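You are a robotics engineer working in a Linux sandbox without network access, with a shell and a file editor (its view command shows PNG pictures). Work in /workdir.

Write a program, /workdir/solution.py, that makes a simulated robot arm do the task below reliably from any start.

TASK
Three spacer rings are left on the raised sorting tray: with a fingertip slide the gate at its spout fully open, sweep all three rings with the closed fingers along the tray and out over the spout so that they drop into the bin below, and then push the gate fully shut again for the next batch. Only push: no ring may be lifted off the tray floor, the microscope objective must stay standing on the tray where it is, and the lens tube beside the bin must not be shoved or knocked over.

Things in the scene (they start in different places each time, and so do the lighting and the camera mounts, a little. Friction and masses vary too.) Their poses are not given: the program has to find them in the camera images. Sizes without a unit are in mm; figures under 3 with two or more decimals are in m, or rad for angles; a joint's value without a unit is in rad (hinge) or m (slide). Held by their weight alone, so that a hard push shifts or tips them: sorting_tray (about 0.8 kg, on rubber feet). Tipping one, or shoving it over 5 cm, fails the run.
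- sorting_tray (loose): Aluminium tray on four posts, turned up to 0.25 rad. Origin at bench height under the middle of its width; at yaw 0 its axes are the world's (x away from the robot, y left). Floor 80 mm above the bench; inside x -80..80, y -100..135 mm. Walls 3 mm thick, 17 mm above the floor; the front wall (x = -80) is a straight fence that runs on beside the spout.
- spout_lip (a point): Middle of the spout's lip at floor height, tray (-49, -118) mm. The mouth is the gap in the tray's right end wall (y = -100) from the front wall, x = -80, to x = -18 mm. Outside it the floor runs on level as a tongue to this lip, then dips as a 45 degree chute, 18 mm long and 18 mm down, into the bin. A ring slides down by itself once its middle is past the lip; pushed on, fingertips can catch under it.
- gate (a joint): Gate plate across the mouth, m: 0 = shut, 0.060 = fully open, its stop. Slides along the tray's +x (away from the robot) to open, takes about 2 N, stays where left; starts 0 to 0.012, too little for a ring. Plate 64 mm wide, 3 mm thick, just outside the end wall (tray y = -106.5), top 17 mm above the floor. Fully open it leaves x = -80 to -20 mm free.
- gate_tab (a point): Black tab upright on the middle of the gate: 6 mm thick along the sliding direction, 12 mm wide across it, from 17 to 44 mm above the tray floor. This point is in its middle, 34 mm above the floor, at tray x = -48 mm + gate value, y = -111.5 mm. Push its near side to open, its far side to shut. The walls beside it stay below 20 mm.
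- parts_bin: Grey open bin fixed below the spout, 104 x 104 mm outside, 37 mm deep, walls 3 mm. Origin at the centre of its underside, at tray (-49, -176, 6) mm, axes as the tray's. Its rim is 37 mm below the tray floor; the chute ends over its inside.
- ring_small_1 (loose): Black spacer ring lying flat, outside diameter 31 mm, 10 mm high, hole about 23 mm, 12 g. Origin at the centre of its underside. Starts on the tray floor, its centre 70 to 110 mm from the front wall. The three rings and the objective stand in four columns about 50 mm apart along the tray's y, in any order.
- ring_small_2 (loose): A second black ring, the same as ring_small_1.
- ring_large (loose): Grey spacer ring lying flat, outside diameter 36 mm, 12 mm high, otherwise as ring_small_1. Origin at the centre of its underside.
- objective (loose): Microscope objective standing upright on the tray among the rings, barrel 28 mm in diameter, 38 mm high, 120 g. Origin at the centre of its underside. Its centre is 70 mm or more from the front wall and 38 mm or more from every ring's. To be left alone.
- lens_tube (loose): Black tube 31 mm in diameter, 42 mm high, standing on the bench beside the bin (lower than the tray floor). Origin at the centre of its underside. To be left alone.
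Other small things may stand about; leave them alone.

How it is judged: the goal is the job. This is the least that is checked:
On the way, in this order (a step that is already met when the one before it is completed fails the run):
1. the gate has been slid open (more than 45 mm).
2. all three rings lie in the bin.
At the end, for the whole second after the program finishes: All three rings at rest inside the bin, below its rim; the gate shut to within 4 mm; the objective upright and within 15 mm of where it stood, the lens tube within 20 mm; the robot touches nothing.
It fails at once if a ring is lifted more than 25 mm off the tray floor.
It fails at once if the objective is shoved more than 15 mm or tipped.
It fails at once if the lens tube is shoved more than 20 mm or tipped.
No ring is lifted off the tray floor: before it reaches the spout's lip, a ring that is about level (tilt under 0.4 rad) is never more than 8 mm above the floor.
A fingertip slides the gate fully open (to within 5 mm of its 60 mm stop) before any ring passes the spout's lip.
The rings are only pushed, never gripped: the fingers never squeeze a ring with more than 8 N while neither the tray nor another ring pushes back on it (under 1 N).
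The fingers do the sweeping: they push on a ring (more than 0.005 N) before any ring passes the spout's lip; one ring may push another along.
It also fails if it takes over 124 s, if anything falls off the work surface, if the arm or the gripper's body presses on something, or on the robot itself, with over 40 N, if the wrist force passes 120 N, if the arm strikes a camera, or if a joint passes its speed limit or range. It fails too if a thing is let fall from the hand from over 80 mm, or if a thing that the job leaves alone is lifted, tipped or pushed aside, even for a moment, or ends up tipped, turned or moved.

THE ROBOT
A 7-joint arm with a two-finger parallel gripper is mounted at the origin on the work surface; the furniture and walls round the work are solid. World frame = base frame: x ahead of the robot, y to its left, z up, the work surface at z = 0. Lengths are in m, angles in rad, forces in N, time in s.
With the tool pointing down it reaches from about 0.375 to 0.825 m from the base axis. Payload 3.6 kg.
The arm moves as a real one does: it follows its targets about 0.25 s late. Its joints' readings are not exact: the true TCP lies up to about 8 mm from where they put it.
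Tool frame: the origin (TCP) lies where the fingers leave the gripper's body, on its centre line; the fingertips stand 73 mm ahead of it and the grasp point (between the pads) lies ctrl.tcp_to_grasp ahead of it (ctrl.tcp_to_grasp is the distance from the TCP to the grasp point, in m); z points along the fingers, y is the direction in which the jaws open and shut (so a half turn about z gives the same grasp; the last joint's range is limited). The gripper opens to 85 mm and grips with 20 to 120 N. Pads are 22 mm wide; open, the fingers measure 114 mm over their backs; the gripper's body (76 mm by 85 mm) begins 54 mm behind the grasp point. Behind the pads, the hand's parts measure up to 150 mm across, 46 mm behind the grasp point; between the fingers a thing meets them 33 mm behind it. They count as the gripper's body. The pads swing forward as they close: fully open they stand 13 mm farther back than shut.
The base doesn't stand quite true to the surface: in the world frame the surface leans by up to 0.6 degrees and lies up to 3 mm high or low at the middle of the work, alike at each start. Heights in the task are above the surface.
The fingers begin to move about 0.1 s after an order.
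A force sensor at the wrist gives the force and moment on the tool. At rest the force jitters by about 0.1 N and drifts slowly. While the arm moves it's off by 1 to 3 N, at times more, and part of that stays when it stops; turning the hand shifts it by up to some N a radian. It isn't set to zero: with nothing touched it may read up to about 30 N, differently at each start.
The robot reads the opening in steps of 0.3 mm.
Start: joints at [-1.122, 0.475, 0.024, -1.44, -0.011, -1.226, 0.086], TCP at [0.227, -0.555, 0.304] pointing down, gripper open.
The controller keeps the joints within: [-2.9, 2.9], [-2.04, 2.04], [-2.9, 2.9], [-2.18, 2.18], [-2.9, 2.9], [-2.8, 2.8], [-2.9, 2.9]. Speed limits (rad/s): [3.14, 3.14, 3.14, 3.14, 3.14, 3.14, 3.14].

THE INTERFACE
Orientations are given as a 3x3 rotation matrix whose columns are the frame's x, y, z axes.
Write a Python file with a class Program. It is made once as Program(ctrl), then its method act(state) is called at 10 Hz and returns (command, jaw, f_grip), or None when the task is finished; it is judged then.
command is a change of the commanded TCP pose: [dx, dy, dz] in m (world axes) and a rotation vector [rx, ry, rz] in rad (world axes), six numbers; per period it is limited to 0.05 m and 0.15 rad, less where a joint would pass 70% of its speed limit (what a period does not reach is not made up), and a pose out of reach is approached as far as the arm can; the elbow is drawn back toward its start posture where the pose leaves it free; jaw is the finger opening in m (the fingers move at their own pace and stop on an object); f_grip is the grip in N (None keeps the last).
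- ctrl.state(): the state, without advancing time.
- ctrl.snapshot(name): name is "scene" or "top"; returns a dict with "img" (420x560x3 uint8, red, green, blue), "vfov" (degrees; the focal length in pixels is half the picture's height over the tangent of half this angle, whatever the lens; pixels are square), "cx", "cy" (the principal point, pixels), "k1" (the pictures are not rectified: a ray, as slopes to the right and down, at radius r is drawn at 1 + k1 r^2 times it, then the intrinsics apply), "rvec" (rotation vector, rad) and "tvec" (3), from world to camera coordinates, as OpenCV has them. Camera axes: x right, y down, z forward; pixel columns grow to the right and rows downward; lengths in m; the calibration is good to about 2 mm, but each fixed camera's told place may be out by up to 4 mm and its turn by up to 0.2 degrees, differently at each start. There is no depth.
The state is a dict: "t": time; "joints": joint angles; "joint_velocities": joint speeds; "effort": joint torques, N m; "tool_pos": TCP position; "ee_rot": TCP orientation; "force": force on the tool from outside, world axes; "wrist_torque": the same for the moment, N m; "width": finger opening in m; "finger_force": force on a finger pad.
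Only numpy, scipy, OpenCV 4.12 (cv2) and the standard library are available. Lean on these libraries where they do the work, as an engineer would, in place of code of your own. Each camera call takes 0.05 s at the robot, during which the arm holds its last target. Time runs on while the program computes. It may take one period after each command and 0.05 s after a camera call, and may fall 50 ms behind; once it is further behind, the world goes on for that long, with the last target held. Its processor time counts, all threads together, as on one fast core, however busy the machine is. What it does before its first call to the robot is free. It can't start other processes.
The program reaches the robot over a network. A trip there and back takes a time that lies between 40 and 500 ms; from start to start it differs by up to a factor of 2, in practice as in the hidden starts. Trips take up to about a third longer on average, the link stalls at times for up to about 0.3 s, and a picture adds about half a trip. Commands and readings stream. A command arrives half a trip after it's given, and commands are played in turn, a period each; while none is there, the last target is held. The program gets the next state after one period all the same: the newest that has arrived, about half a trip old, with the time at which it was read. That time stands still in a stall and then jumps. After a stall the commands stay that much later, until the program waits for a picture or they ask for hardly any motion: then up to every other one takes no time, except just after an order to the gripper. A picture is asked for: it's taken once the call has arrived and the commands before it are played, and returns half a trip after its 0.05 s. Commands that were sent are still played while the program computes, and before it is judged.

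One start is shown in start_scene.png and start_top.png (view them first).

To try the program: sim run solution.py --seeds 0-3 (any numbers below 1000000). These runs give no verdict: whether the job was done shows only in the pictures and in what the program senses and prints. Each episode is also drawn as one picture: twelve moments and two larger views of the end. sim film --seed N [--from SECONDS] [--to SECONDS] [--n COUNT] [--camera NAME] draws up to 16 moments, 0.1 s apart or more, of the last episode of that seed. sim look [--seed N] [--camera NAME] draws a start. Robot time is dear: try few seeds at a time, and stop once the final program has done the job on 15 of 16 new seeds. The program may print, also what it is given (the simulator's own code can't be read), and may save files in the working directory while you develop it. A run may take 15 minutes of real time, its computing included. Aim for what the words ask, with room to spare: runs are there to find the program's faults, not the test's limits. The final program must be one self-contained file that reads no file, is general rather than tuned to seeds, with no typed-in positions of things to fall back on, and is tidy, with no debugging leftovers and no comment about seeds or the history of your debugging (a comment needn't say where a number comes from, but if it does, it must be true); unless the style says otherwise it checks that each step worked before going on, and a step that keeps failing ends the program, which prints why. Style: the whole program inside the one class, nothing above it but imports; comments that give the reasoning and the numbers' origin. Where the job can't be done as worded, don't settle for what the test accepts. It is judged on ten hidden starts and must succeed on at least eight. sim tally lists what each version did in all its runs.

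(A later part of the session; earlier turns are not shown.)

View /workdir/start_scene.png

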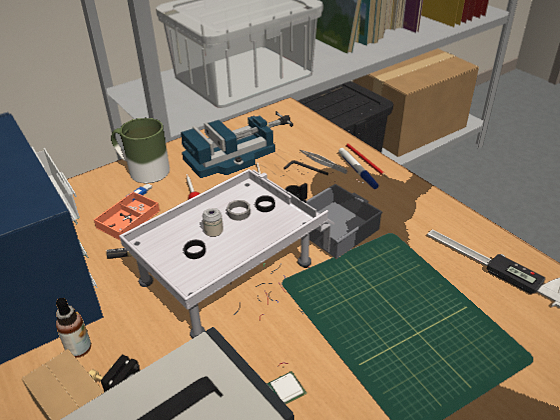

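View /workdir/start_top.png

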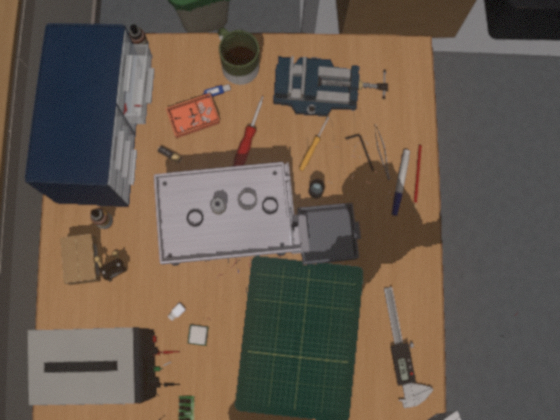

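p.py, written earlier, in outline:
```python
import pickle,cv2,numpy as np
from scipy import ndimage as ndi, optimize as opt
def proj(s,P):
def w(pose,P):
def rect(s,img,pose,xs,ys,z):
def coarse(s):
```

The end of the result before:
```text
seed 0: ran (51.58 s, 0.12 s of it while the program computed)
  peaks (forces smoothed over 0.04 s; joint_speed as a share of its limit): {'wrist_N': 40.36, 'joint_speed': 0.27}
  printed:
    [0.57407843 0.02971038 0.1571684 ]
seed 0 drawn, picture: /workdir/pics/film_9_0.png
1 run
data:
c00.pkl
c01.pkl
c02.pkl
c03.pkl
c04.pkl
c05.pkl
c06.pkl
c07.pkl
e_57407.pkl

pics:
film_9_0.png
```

```bash
cd /workdir; cat > a1.py <<'E'
from p import *
import sys
log,pics,pose=pickle.load(open(sys.argv[1],'rb'))
R=w((0,0,pose[2]),np.eye(3))
def T(p): return (p-[pose[0],pose[1],.153])@R.T*1e3
np.set_printoptions(precision=2,suppress=True,linewidth=150)
for i,(st,p,tag) in enumerate(log):
    if tag in 'xyz' and (i%2==0 or tag=='z') or i%10==0: print(tag,'%.2f'%st['t'],T(p),T(st['tool_pos']),(st['force']-log[0][0]['force'])@R.T,round(st['width'],4))
O=[]
for n,k,st,p in pics[2:]:
    tip=st['tool_pos']+st['ee_rot'][:,2]*.073
    u=proj(k,tip);x,y=int(u[0])-60,int(u[1])-90
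    O.append(cv2.resize(k['img'][y:y+120,x:x+120,::-1],None,fx=5,fy=5,interpolation=cv2.INTER_CUBIC));cv2.circle(O[-1],(int((u[0]-x+.5)*5),int((u[1]-y+.5)*5)),3,(0,0,255),-1)
O[-1]=cv2.resize(pics[-1][1]['img'][:,70:490,::-1],(600,600))
cv2.imwrite('T.png',np.vstack([np.hstack(O[i:i+3]) for i in range(0,9,3)]))
E
python3 a1.py data/e_57407.pkl
```

View /workdir/T.png

View /workdir/pics/film_9_0.png

```text
go 0.00 [-432.8  -522.9   150.41] [-433.44 -523.84  150.49] [0. 0. 0.] 0.0854
go 1.77 [-368.31 -428.07  141.91] [-416.42 -497.02  148.79] [-0.38  0.83 -0.22] 0.0
go 2.73 [-241.72 -241.92  125.24] [-325.79 -365.48  137.09] [-0.25  0.55 -1.42] 0.0
go 3.76 [-115.13  -55.77  108.58] [-189.08 -164.25  119.99] [-1.04 -0.35  0.5 ] 0.0
go 4.78 [-50.64  39.06 100.08] [-80.55  -2.1  104.95] [-2.54 -1.03  0.1 ] 0.0
go 5.73 [-50.    40.    36.72] [-49.24  39.85  90.86] [-1.42 -0.91  1.37] 0.0
go 6.77 [-50.  40.  25.] [-51.32  40.23  25.97] [-2.21 -0.51 -0.32] 0.0
z 6.96 [-50.  40.  25.] [-52.36  40.25  24.8 ] [-2.38 -0.38 -0.02] 0.0
z 7.83 [-50.  40.  25.] [-51.1   40.25  25.35] [-1.66 -0.46 -0.39] 0.0
z 7.92 [-50.  40.  25.] [-51.08  40.23  25.35] [-1.58 -0.41 -0.21] 0.0
z 8.03 [-50.  40.  25.] [-51.07  40.22  25.37] [-1.79 -0.63 -0.34] 0.0
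z 8.12 [-50.  40.  25.] [-51.05  40.22  25.39] [-1.63 -0.4  -0.32] 0.0
z 8.18 [-50.  40.  25.] [-51.05  40.24  25.38] [-1.41 -0.35 -0.24] 0.0
z 8.29 [-50.  40.  25.] [-51.03  40.22  25.39] [-1.6  -0.38 -0.36] 0.0
z 8.42 [-50.  40.  25.] [-50.99  40.21  25.39] [-1.61 -0.43 -0.17] 0.0
z 8.53 [-50.  40.  25.] [-50.95  40.29  25.37] [-1.9  -0.46 -0.14] 0.0
z 8.62 [-50.  40.  25.] [-50.94  40.27  25.36] [-1.94 -0.8  -0.08] 0.0
z 8.73 [-50.   40.   24.2] [-50.93  40.27  25.37] [-1.48 -0.53 -0.07] 0.0
z 8.83 [-50.   40.   23.4] [-50.86  40.31  25.37] [-1.83 -0.54 -0.13] 0.0
z 8.92 [-50.   40.   22.6] [-50.87  40.28  25.37] [-1.88 -0.53 -0.17] 0.0
z 9.03 [-50.   40.   21.8] [-50.97  40.26  25.38] [-1.81 -0.71  0.09] 0.0
z 9.13 [-50.  40.  21.] [-51.01  40.24  25.29] [-1.97 -0.57 -0.01] 0.0
z 9.20 [-50.   40.   20.2] [-51.09  40.26  25.08] [-1.93 -0.79 -0.07] 0.0
z 9.33 [-50.   40.   19.4] [-51.5  40.2  24.3] [-1.95 -0.39  0.04] 0.0
z 9.40 [-50.   40.   18.6] [-51.4   40.24  23.83] [-1.9  -0.6  -0.06] 0.0
z 9.53 [-50.   40.   17.8] [-51.26  40.27  22.83] [-1.65 -0.83 -0.48] 0.0
z 9.61 [-50.  40.  17.] [-51.2   40.24  22.24] [-1.88 -0.87  0.13] 0.0
z 9.72 [-50.   40.   16.2] [-51.1   40.26  21.45] [-2.36 -0.9  -0.24] 0.0
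z 9.82 [-50.   40.   15.4] [-51.03  40.24  20.56] [-1.81 -0.92 -0.06] 0.0
z 9.93 [-50.   40.   14.6] [-50.97  40.28  19.8 ] [-1.76 -0.77  0.22] 0.0
z 10.01 [-50.   40.   13.8] [-50.91  40.26  19.18] [-2.43 -0.73 -0.03] 0.0
z 10.13 [-50.  40.  13.] [-50.81  40.28  18.21] [-1.61 -0.47 -0.12] 0.0
z 10.23 [-50.   40.   12.2] [-50.76  40.25  17.44] [-2.14 -0.53 -0.03] 0.0
z 10.30 [-50.   40.   11.4] [-50.68  40.26  16.94] [-1.9  -0.89  0.21] 0.0
z 10.43 [-50.   40.   10.6] [-50.59  40.29  15.99] [-1.73 -0.55  0.12] 0.0
z 10.53 [-50.   40.    9.8] [-50.49  40.29  15.2 ] [-1.98 -0.39 -0.11] 0.0
z 10.62 [-50.  40.   9.] [-50.4   40.3   14.56] [-2.04 -0.51  0.22] 0.0
z 10.72 [-50.   40.    8.2] [-50.27  40.27  13.79] [-2.15 -0.75  0.16] 0.0
z 10.83 [-50.   40.    7.4] [-50.14  40.29  12.97] [-2.26 -0.57  0.24] 0.0
z 10.93 [-50.   40.    6.6] [-50.23  40.28  12.17] [-2.17 -0.53 -0.36] 0.0
z 11.00 [-50.   40.    5.8] [-50.5   40.26  11.43] [-1.65 -0.45 -0.63] 0.0
z 11.12 [-50.  40.   5.] [-50.76  40.26  10.3 ] [-2.31 -0.77 -0.3 ] 0.0
z 11.22 [-50.   40.    4.2] [-50.89  40.26   9.5 ] [-2.61 -0.2  -0.96] 0.0
z 11.33 [-50.   40.    3.4] [-50.97  40.27   8.51] [-2.59 -0.57 -0.38] 0.0
z 11.43 [-50.   40.    2.6] [-51.02  40.24   7.68] [-2.02 -0.22 -0.39] 0.0
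z 11.48 [-50.   40.    1.8] [-51.03  40.24   7.28] [-2.2  -0.37 -0.59] 0.0
z 11.62 [-50.  40.   1.] [-51.03  40.25   6.2 ] [-2.32 -0.38 -0.08] 0.0
z 11.73 [-50.   40.    0.2] [-51.07  40.24   5.25] [-1.53 -0.73 -0.02] 0.0
z 11.83 [-50.   40.   -0.6] [-51.05  40.26   4.48] [-1.98 -0.57 -0.3 ] 0.0
z 11.93 [-50.   40.   -1.4] [-51.06  40.27   3.72] [-1.83 -0.67  0.07] 0.0
z 12.00 [-50.   40.   -2.2] [-51.07  40.27   3.14] [-1.77 -0.69 -0.25] 0.0
z 12.09 [-50.  40.  -3.] [-51.05  40.29   2.4 ] [-1.54 -0.47  0.04] 0.0
z 12.22 [-50.   40.   -3.8] [-51.08  40.23   1.38] [-2.19 -0.29 -0.14] 0.0
z 12.30 [-50.   40.   -4.6] [-51.05  40.25   0.72] [-2.35 -0.02 -0.28] 0.0
z 12.42 [-50.   40.   -5.4] [-51.08  40.25  -0.2 ] [-2.58 -0.14 -0.31] 0.0
z 12.53 [-50.   40.   -6.2] [-51.08  40.25  -1.14] [-1.74  0.04  0.11] 0.0
z 12.60 [-50.  40.  -7.] [-51.05  40.29  -1.66] [-1.42 -0.31  0.17] 0.0
z 12.72 [-50.  40.  -7.] [-51.1   40.27  -1.9 ] [-2.1   0.53 10.59] 0.0
z 12.82 [-50.  40.  -7.] [-51.11  40.28  -1.96] [-2.12  0.24 15.77] 0.0
z 12.93 [-50.  40.  -7.] [-51.1   40.35  -2.03] [-4.69  0.28 23.91] 0.0
z 13.03 [-50.  40.  -7.] [-51.09  40.44  -2.13] [-7.22  0.35 30.12] 0.0
z 13.11 [-50.  40.  -7.] [-51.04  40.66  -2.14] [-8.34  1.09 33.11] 0.0
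z 13.23 [-50.  40.  -7.] [-51.09  40.74  -2.17] [-9.2   0.99 36.12] 0.0
z 13.32 [-50.  40.  -7.] [-51.09  40.74  -2.18] [-9.48  0.63 37.38] 0.0
z 13.43 [-50.  40.  -7.] [-51.11  40.74  -2.21] [-9.87  1.25 38.48] 0.0
z 13.53 [-50.   40.   -6.4] [-51.12  40.74  -2.21] [-9.37  0.95 39.  ] 0.0
z 13.60 [-50.   40.   -5.8] [-51.14  40.76  -2.2 ] [-9.44  1.09 39.17] 0.0
z 13.72 [-50.   40.   -5.2] [-51.15  40.75  -2.23] [-9.26  1.03 39.53] 0.0
z 13.83 [-50.   40.   -4.6] [-51.17  40.75  -2.22] [-8.77  1.21 39.77] 0.0
z 13.93 [-50.  40.  -4.] [-51.2   40.74  -2.22] [-7.93  1.   39.61] 0.0
z 14.00 [-50.   40.   -3.4] [-51.22  40.72  -2.21] [-7.05  1.19 38.19] 0.0
z 14.12 [-50.   40.   -2.8] [-51.24  40.75  -2.18] [-5.9   0.85 36.21] 0.0
z 14.22 [-50.   40.   -2.2] [-51.23  40.77  -2.17] [-5.77  0.81 34.18] 0.0
z 14.33 [-50.   40.   -1.6] [-51.22  40.76  -2.12] [-5.37  0.18 31.48] 0.0
z 14.43 [-50.  40.  -1.] [-51.22  40.79  -2.1 ] [-4.   -1.05 27.26] 0.0
z 14.53 [-50.  40.  -1.] [-51.15  40.65  -2.09] [-3.89  0.36 28.7 ] 0.0
z 14.63 [-50.  40.  -1.] [-51.15  40.61  -2.03] [-2.76 -0.42 23.21] 0.0
z 14.72 [-50.  40.  -1.] [-51.13  40.62  -2.01] [-2.16 -0.67 20.8 ] 0.0
z 14.83 [-50.  40.  -1.] [-51.14  40.6   -1.99] [-2.45 -0.42 18.41] 0.0
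z 14.89 [-50.  40.  -1.] [-51.11  40.6   -1.97] [-2.24 -0.38 17.72] 0.0
x 15.53 [-50.  40.  -1.] [-51.16  40.32  -1.91] [-0.91 -0.58 13.24] 0.0
x 15.73 [-50.  40.  -1.] [-51.19  40.34  -1.92] [-0.72 -0.54 12.88] 0.0
x 15.93 [-50.  40.  -1.] [-51.18  40.31  -1.89] [-0.1  -0.52 12.19] 0.0
x 16.14 [-50.  40.  -1.] [-51.21  40.33  -1.89] [ 0.28 -0.53 10.68] 0.0
x 16.33 [-50.  40.  -1.] [-51.2   40.31  -1.88] [ 0.48 -0.62  9.35] 0.0
x 16.52 [-51.  40.  -1.] [-51.21  40.29  -1.85] [ 1.08 -0.39  8.13] 0.0
x 16.71 [-52.  40.  -1.] [-51.25  40.28  -1.86] [ 1.81 -0.47  6.85] 0.0
x 16.92 [-53.  40.  -1.] [-51.24  40.3   -1.82] [ 2.41 -0.64  5.37] 0.0
x 17.14 [-54.  40.  -1.] [-51.3   40.28  -1.81] [ 2.92 -0.4   4.57] 0.0
x 17.33 [-55.  40.  -1.] [-51.88  40.25  -1.82] [ 2.48 -0.53  4.09] -0.0
x 17.54 [-56.  40.  -1.] [-54.34  40.21  -1.74] [-0.35 -0.63  1.38] -0.0
x 17.74 [-57.  40.  -1.] [-56.    40.22  -1.51] [-2.67 -0.27 -0.14] 0.0
x 17.92 [-58.  40.  -1.] [-56.71  40.2   -0.97] [-2.18 -0.09 -0.06] 0.0
x 18.12 [-59.  40.  -1.] [-57.24  40.22  -0.69] [-1.58 -0.22  0.04] 0.0
x 18.33 [-60.  40.  -1.] [-58.17  40.24  -0.64] [-1.77 -1.02 -0.17] 0.0
x 18.52 [-61.  40.  -1.] [-59.06  40.25  -0.61] [-1.97 -0.8   0.43] 0.0
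x 18.73 [-62.  40.  -1.] [-60.04  40.24  -0.63] [-2.26 -0.31 -0.15] 0.0
x 18.94 [-63.  40.  -1.] [-61.11  40.25  -0.62] [-1.66 -0.98  0.01] 0.0
x 19.14 [-64.  40.  -1.] [-62.11  40.26  -0.62] [-2.08 -0.69 -0.19] 0.0
x 19.28 [-65.  40.  -1.] [-62.83  40.25  -0.6 ] [-2.2  -0.3  -0.18] 0.0
x 19.54 [-66.  40.  -1.] [-64.09  40.27  -0.61] [-1.79 -0.55  0.1 ] 0.0
x 19.74 [-67.  40.  -1.] [-65.07  40.26  -0.6 ] [-2.13 -0.37  0.26] 0.0
x 19.94 [-68.  40.  -1.] [-66.09  40.24  -0.61] [-1.99 -0.29  0.08] 0.0
x 20.12 [-69.  40.  -1.] [-67.02  40.25  -0.61] [-2.07 -0.21  0.19] 0.0
x 20.34 [-70.  40.  -1.] [-68.11  40.25  -0.64] [-1.83 -0.81  0.06] 0.0
x 20.54 [-71.  40.  -1.] [-69.09  40.24  -0.61] [-1.67 -0.71  0.14] 0.0
x 20.73 [-72.  40.  -1.] [-70.07  40.25  -0.63] [-1.78 -0.08 -0.09] 0.0
x 20.91 [-73.  40.  -1.] [-70.95  40.23  -0.63] [-2.05 -0.39 -0.29] 0.0
x 21.12 [-74.  40.  -1.] [-71.6   40.25  -0.58] [ 0.12 -0.69 -1.76] 0.0
x 21.33 [-75.  40.  -1.] [-72.68  40.19  -0.58] [ 1.3  -0.74 -1.89] 0.0
x 21.52 [-76.  40.  -1.] [-73.76  40.16  -0.56] [ 1.11 -0.87 -1.93] 0.0
x 21.73 [-77.  40.  -1.] [-74.95  40.19  -0.55] [ 1.45 -0.79 -2.3 ] 0.0
x 21.94 [-78.  40.  -1.] [-76.02  40.22  -0.58] [ 1.47 -0.82 -1.46] 0.0
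x 22.13 [-79.  40.  -1.] [-76.95  40.25  -0.54] [ 1.44 -1.09 -1.56] 0.0
x 22.15 [-80.  40.  -1.] [-77.02  40.26  -0.56] [ 1.3  -0.85 -1.77] 0.0
x 22.53 [-81.  40.  -1.] [-78.95  40.25  -0.54] [ 1.98 -0.93 -1.17] 0.0
x 22.72 [-82.  40.  -1.] [-79.68  40.26  -0.57] [ 2.04 -1.31 -1.07] 0.0
x 22.94 [-83.  40.  -1.] [-80.69  40.24  -0.56] [ 2.54 -0.92 -0.86] 0.0
x 23.13 [-84.  40.  -1.] [-81.66  40.17  -0.54] [ 2.72 -1.65 -0.68] 0.0
x 23.28 [-85.  40.  -1.] [-82.45  40.16  -0.57] [ 2.29 -1.59 -0.73] 0.0
x 23.52 [-85.  40.  -1.] [-83.65  40.16  -0.55] [ 2.77 -1.49 -0.45] 0.0
x 23.73 [-85.  40.  -1.] [-84.67  40.15  -0.57] [ 2.62 -2.27 -0.39] 0.0
x 23.94 [-85.  40.  -1.] [-85.64  40.09  -0.57] [ 3.29 -1.97 -0.5 ] 0.0
x 24.06 [-85.  40.  -1.] [-85.84  40.06  -0.55] [ 2.88 -2.19 -1.14] 0.0
x 24.33 [-83.8  40.   -1. ] [-85.97  40.06  -0.54] [ 3.19 -2.43 -0.9 ] 0.0
x 24.50 [-82.6  40.   -1. ] [-86.01  40.06  -0.54] [ 2.96 -2.42 -1.02] 0.0
x 24.74 [-81.4  40.   -1. ] [-86.02  40.06  -0.55] [ 2.8  -2.39 -0.9 ] 0.0
x 24.94 [-80.2  40.   -1. ] [-86.01  40.07  -0.54] [ 3.04 -2.19 -1.2 ] 0.0
x 25.14 [-79.  40.  -1.] [-85.82  40.21  -0.18] [-0.36 -1.38 -1.69] 0.0
m 25.78 [-53.02  89.28   0.79] [-79.67  41.42  -0.57] [-2.05 -0.25  0.37] 0.0
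y 26.73 [-50.  95.   1.] [-52.71  92.82   1.24] [-2.03 -0.84 -0.21] 0.0
y 27.43 [-50.  95.   1.] [-50.98  93.7    1.39] [-1.76 -0.39  0.35] 0.0
y 27.59 [-50.  95.   1.] [-50.98  93.81   1.37] [-2.04 -0.05  0.29] 0.0
y 27.82 [-50.  95.   1.] [-50.99  93.9    1.37] [-2.44 -0.39 -0.1 ] 0.0
y 28.02 [-50.  95.   1.] [-51.03  94.75   1.36] [-2.26 -0.09 -0.12] 0.0
y 28.22 [-50.   95.6   1. ] [-51.07  95.23   1.34] [-2.39 -0.13 -0.04] 0.0
y 28.41 [-50.   96.8   1. ] [-51.04  95.36   1.34] [-2.05 -0.4   0.1 ] 0.0
y 28.42 [-50.  98.   1.] [-51.08  95.31   1.32] [-2.39 -0.09  0.28] 0.0
y 28.82 [-50.   99.2   1. ] [-51.04  95.67   1.33] [-2.36 -0.07 -0.14] 0.0
y 29.02 [-50.  100.4   1. ] [-51.06  96.18   1.35] [-1.92  0.09  0.14] 0.0
y 29.20 [-50.  101.6   1. ] [-51.11  97.     1.33] [-2.08 -0.84  0.14] 0.0
y 29.43 [-50.  102.8   1. ] [-51.23  98.31   1.32] [-2.14 -0.63  0.1 ] 0.0
y 29.62 [-50. 104.   1.] [-51.1   99.45   1.45] [-2.35 -0.13 -0.45] 0.0
y 29.82 [-50.  105.2   1. ] [-51.01 100.66   1.51] [-2.04  0.31 -0.06] 0.0
y 30.02 [-50.  106.4   1. ] [-51.07 101.83   1.56] [-2.   -0.3  -0.19] 0.0
y 30.15 [-50.  107.6   1. ] [-51.02 102.62   1.6 ] [-2.19 -0.57  0.41] 0.0
y 30.43 [-50.  108.8   1. ] [-51.06 104.38   1.33] [-1.8  -1.05  0.01] 0.0
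y 30.62 [-50. 110.   1.] [-51.06 105.48   1.36] [-2.16 -0.77 -0.09] 0.0
y 30.81 [-50.  111.2   1. ] [-51.08 106.58   1.37] [-2.2  -0.3   0.53] 0.0
y 30.98 [-50.  112.4   1. ] [-51.07 107.57   1.38] [-2.47 -0.74  0.29] 0.0
y 31.23 [-50.  113.6   1. ] [-51.09 109.08   1.35] [-1.63 -0.59  0.12] 0.0
y 31.43 [-50.  114.8   1. ] [-51.06 110.25   1.41] [-1.95 -0.8  -0.14] 0.0
y 31.63 [-50. 116.   1.] [-51.05 111.51   1.4 ] [-2.07 -0.46  0.2 ] 0.0
y 31.82 [-50.  117.2   1. ] [-51.08 112.64   1.37] [-1.73 -0.48  0.39] 0.0
y 32.03 [-50.  118.4   1. ] [-51.1  113.93   1.36] [-1.75 -0.37  0.26] 0.0
y 32.23 [-50.  119.6   1. ] [-51.08 115.14   1.36] [-2.02 -0.31 -0.08] 0.0
y 32.40 [-50.  120.8   1. ] [-51.04 116.15   1.38] [-1.96  0.05  0.01] 0.0
y 32.62 [-50. 122.   1.] [-51.07 117.48   1.37] [-2.23 -0.75 -0.05] 0.0
y 32.83 [-50.  123.2   1. ] [-51.06 118.73   1.36] [-2.43 -0.49  0.29] 0.0
y 33.02 [-50.  124.4   1. ] [-51.09 119.72   1.34] [-2.47 -1.    0.07] -0.0
y 33.22 [-50. 125.   1.] [-51.08 120.14   1.36] [-1.35 -3.44 -0.33] -0.0
y 33.41 [-50. 125.   1.] [-51.06 120.47   1.49] [-0.82 -4.9  -1.93] -0.0
y 33.62 [-50. 125.   1.] [-51.21 120.58   1.66] [-1.22 -4.94 -2.21] -0.0
y 33.82 [-50. 125.   1.] [-51.28 122.17   1.7 ] [-0.82 -5.52 -2.11] -0.0
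y 34.02 [-50.  124.4   1. ] [-51.34 122.83   1.72] [-1.5 -5.5 -2.1] -0.0
y 34.23 [-50.  123.2   1. ] [-51.38 122.94   1.72] [-1.15 -5.8  -2.19] -0.0
y 34.39 [-50. 122.   1.] [-51.33 122.96   1.75] [-1.27 -5.6  -2.12] -0.0
y 34.62 [-50.  120.8   1. ] [-51.35 122.95   1.72] [-1.1  -5.53 -2.36] -0.0
y 34.82 [-50.  119.6   1. ] [-51.34 122.96   1.72] [-1.14 -5.6  -2.17] -0.0
m 35.42 [-50. 110.   1.] [-50.97 122.46   1.24] [-4.27 -4.24  2.46] -0.0
m 36.42 [-50. 110.   1.] [-51.12 109.96   1.01] [-2.76 -0.24 -0.24] 0.0
m 37.43 [-50. 110.   1.] [-51.17 109.81   1.01] [-1.99 -2.01 -0.08] 0.0
m 38.42 [-50. 110.   1.] [-51.42 109.34   1.1 ] [-1.68 -3.03  0.27] 0.0
m 39.90 [-50. 110.  51.] [-51.22 110.21  11.93] [-1.02 -2.86  0.02] 0.0
m 40.91 [-50. 110.  51.] [-50.91 110.28  54.29] [-1.83 -2.81 -0.33] 0.0
m 42.32 [-50. 110.  51.] [-51.1  110.23  51.48] [-1.94 -2.15 -0.29] 0.0
m 43.32 [-50. 110.  51.] [-51.05 110.09  51.22] [-2.56 -1.92  0.39] 0.0
m 44.29 [-50. 110.  51.] [-51.09 110.24  51.16] [-1.78  0.26 -0.13] 0.0
m 45.30 [-50. 110.  51.] [-49.7  110.98  50.52] [-1.57  0.38 -0.33] 0.0
m 46.78 [-96.49  13.93  66.19] [-60.65  93.47  54.56] [-1.29  1.78 -0.17] 0.0
m 47.77 [-174.98 -148.29   91.83] [-127.13  -49.78   77.07] [-1.23  0.24 -0.32] 0.0
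m 48.78 [-200. -200.  100.] [-198.19 -188.4    96.99] [-2.5  -0.33 -0.85] 0.0
```

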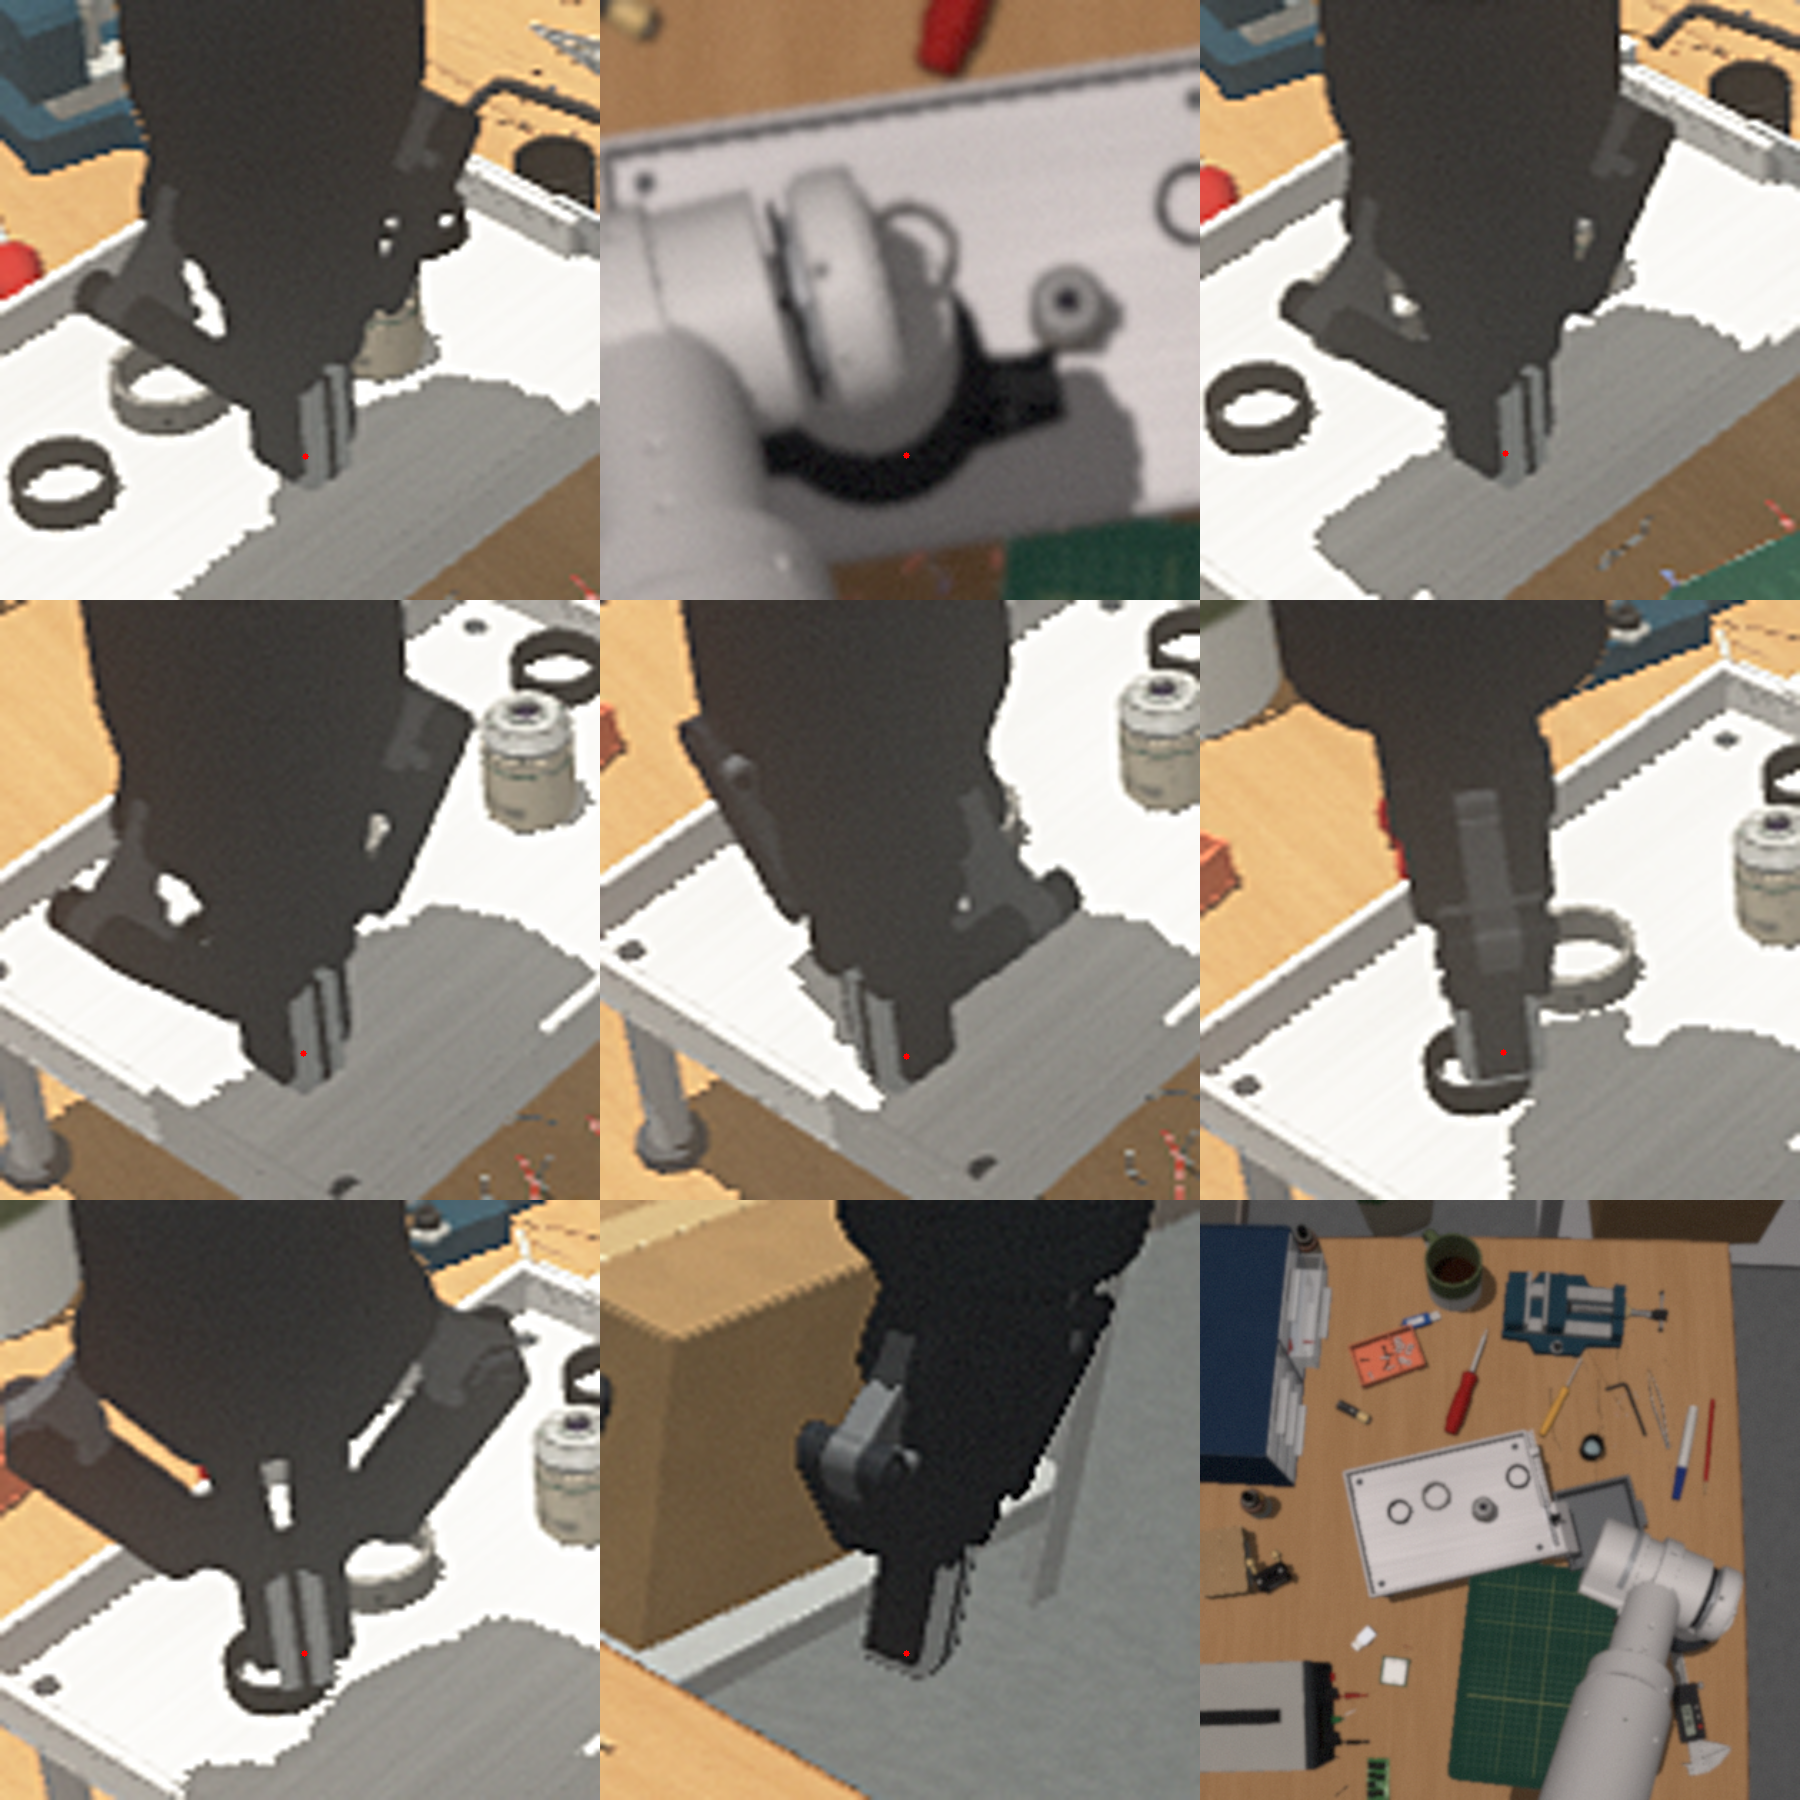

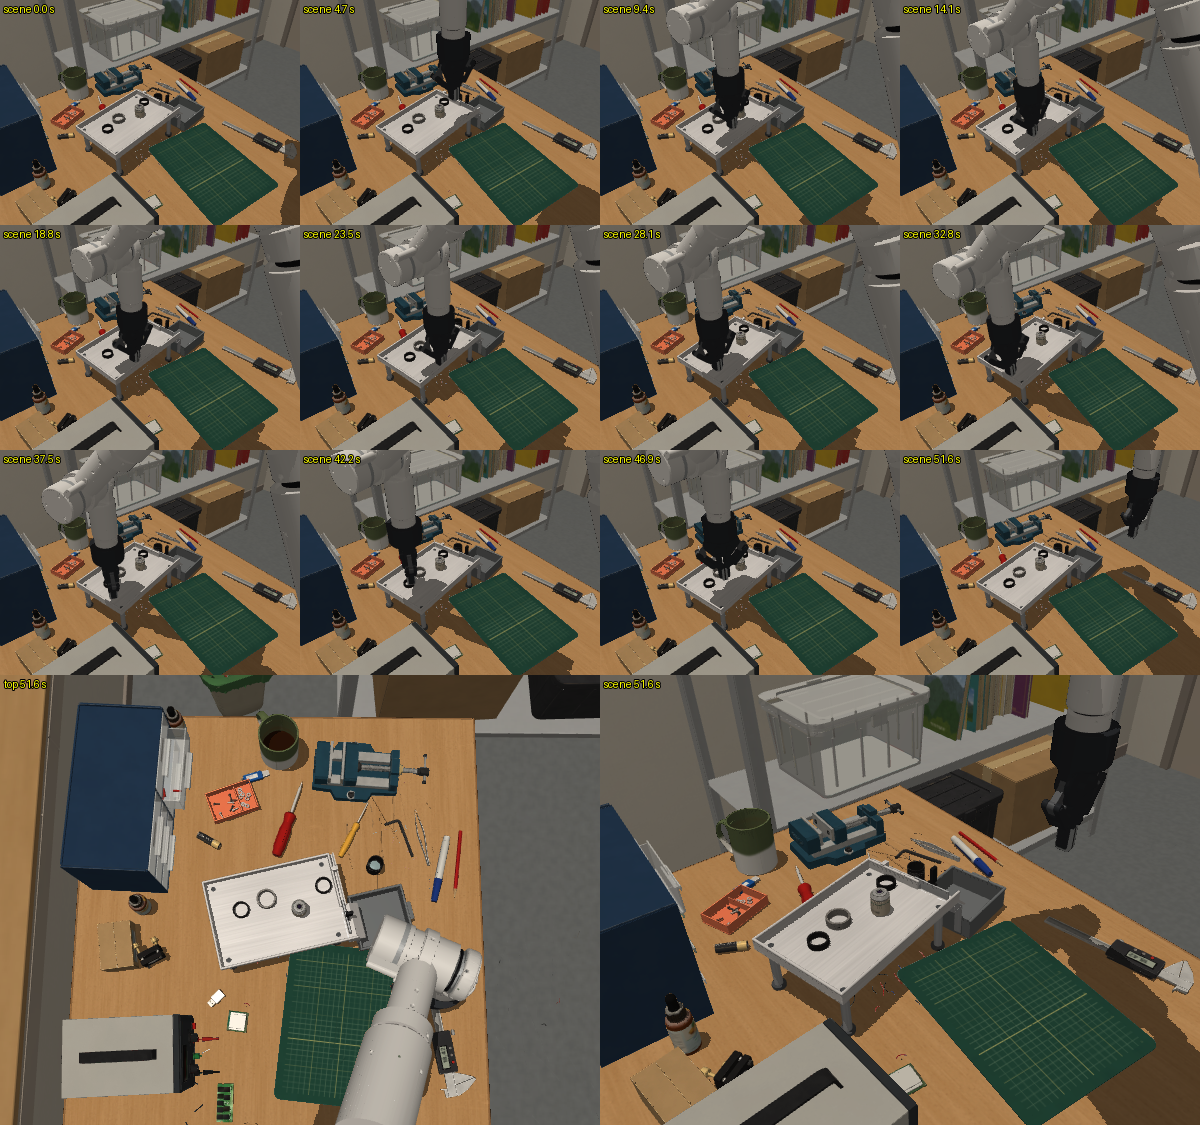

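```bash
cd /workdir; cat > a2.py <<'E'
from p import *
log,pics,pose=pickle.load(open('data/e_57407.pkl','rb'))
O=[]
for i in (2,4,6,7,8,9):
    n,k,st,p=pics[i]
    tip=st['tool_pos']+st['ee_rot'][:,2]*.073
    C=-cv2.Rodrigues(k['rvec'])[0].T@k['tvec'];v=tip-C;print(v,np.degrees(np.arctan2(v[1],v[0])),np.degrees(np.arctan2(st['ee_rot'][1,1],st['ee_rot'][0,1])))
    u=proj(k,tip);x,y=int(u[0])-25,int(u[1])-38
    im=cv2.resize(k['img'][y:y+50,x:x+50,::-1],None,fx=12,fy=12,interpolation=cv2.INTER_CUBIC)
    for hx,hy,z0,z1,col in[(.011,.008,0,.0375,(0,0,255)),(.0075,.0145,.006,.0375,(0,255,0))]:
        P=np.array([[a*hx,b*hy,-z] for a in(-1,1) for b in(-1,1) for z in(z0,z1)])
        q=((proj(k,tip+P@st['ee_rot'].T)-[x,y]+.5)*12).astype(int)
        for a in range(8):
            for b in(1,2,4):
                cv2.line(im,tuple(q[a].tolist()),tuple(q[a^b].tolist()),col,1)
    O.append(im)
cv2.imwrite('T.png',np.vstack([np.hstack(O[i:i+3]) for i in range(0,6,3)]))
E
python3 a2.py
```

View /workdir/T.png

```text
[ 0.49759855 -0.31830046 -0.51459858] -32.605957847424584 -81.0312664407114
[ 0.49793836 -0.31824633 -0.54171429] -32.58378347755903 -81.05776576802927
[ 0.48741707 -0.2487473  -0.53825668] -27.036933850221306 8.975169282477792
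[ 0.48737608 -0.24898644 -0.48830657] -27.061183810296416 -25.44354405097444
[ 0.48699969 -0.24902281 -0.48837883] -27.082513597093527 -115.41771086219619
[ 0.38820216 -0.5789786  -0.43890664] -56.158351603507604 -81.01201213981075
```

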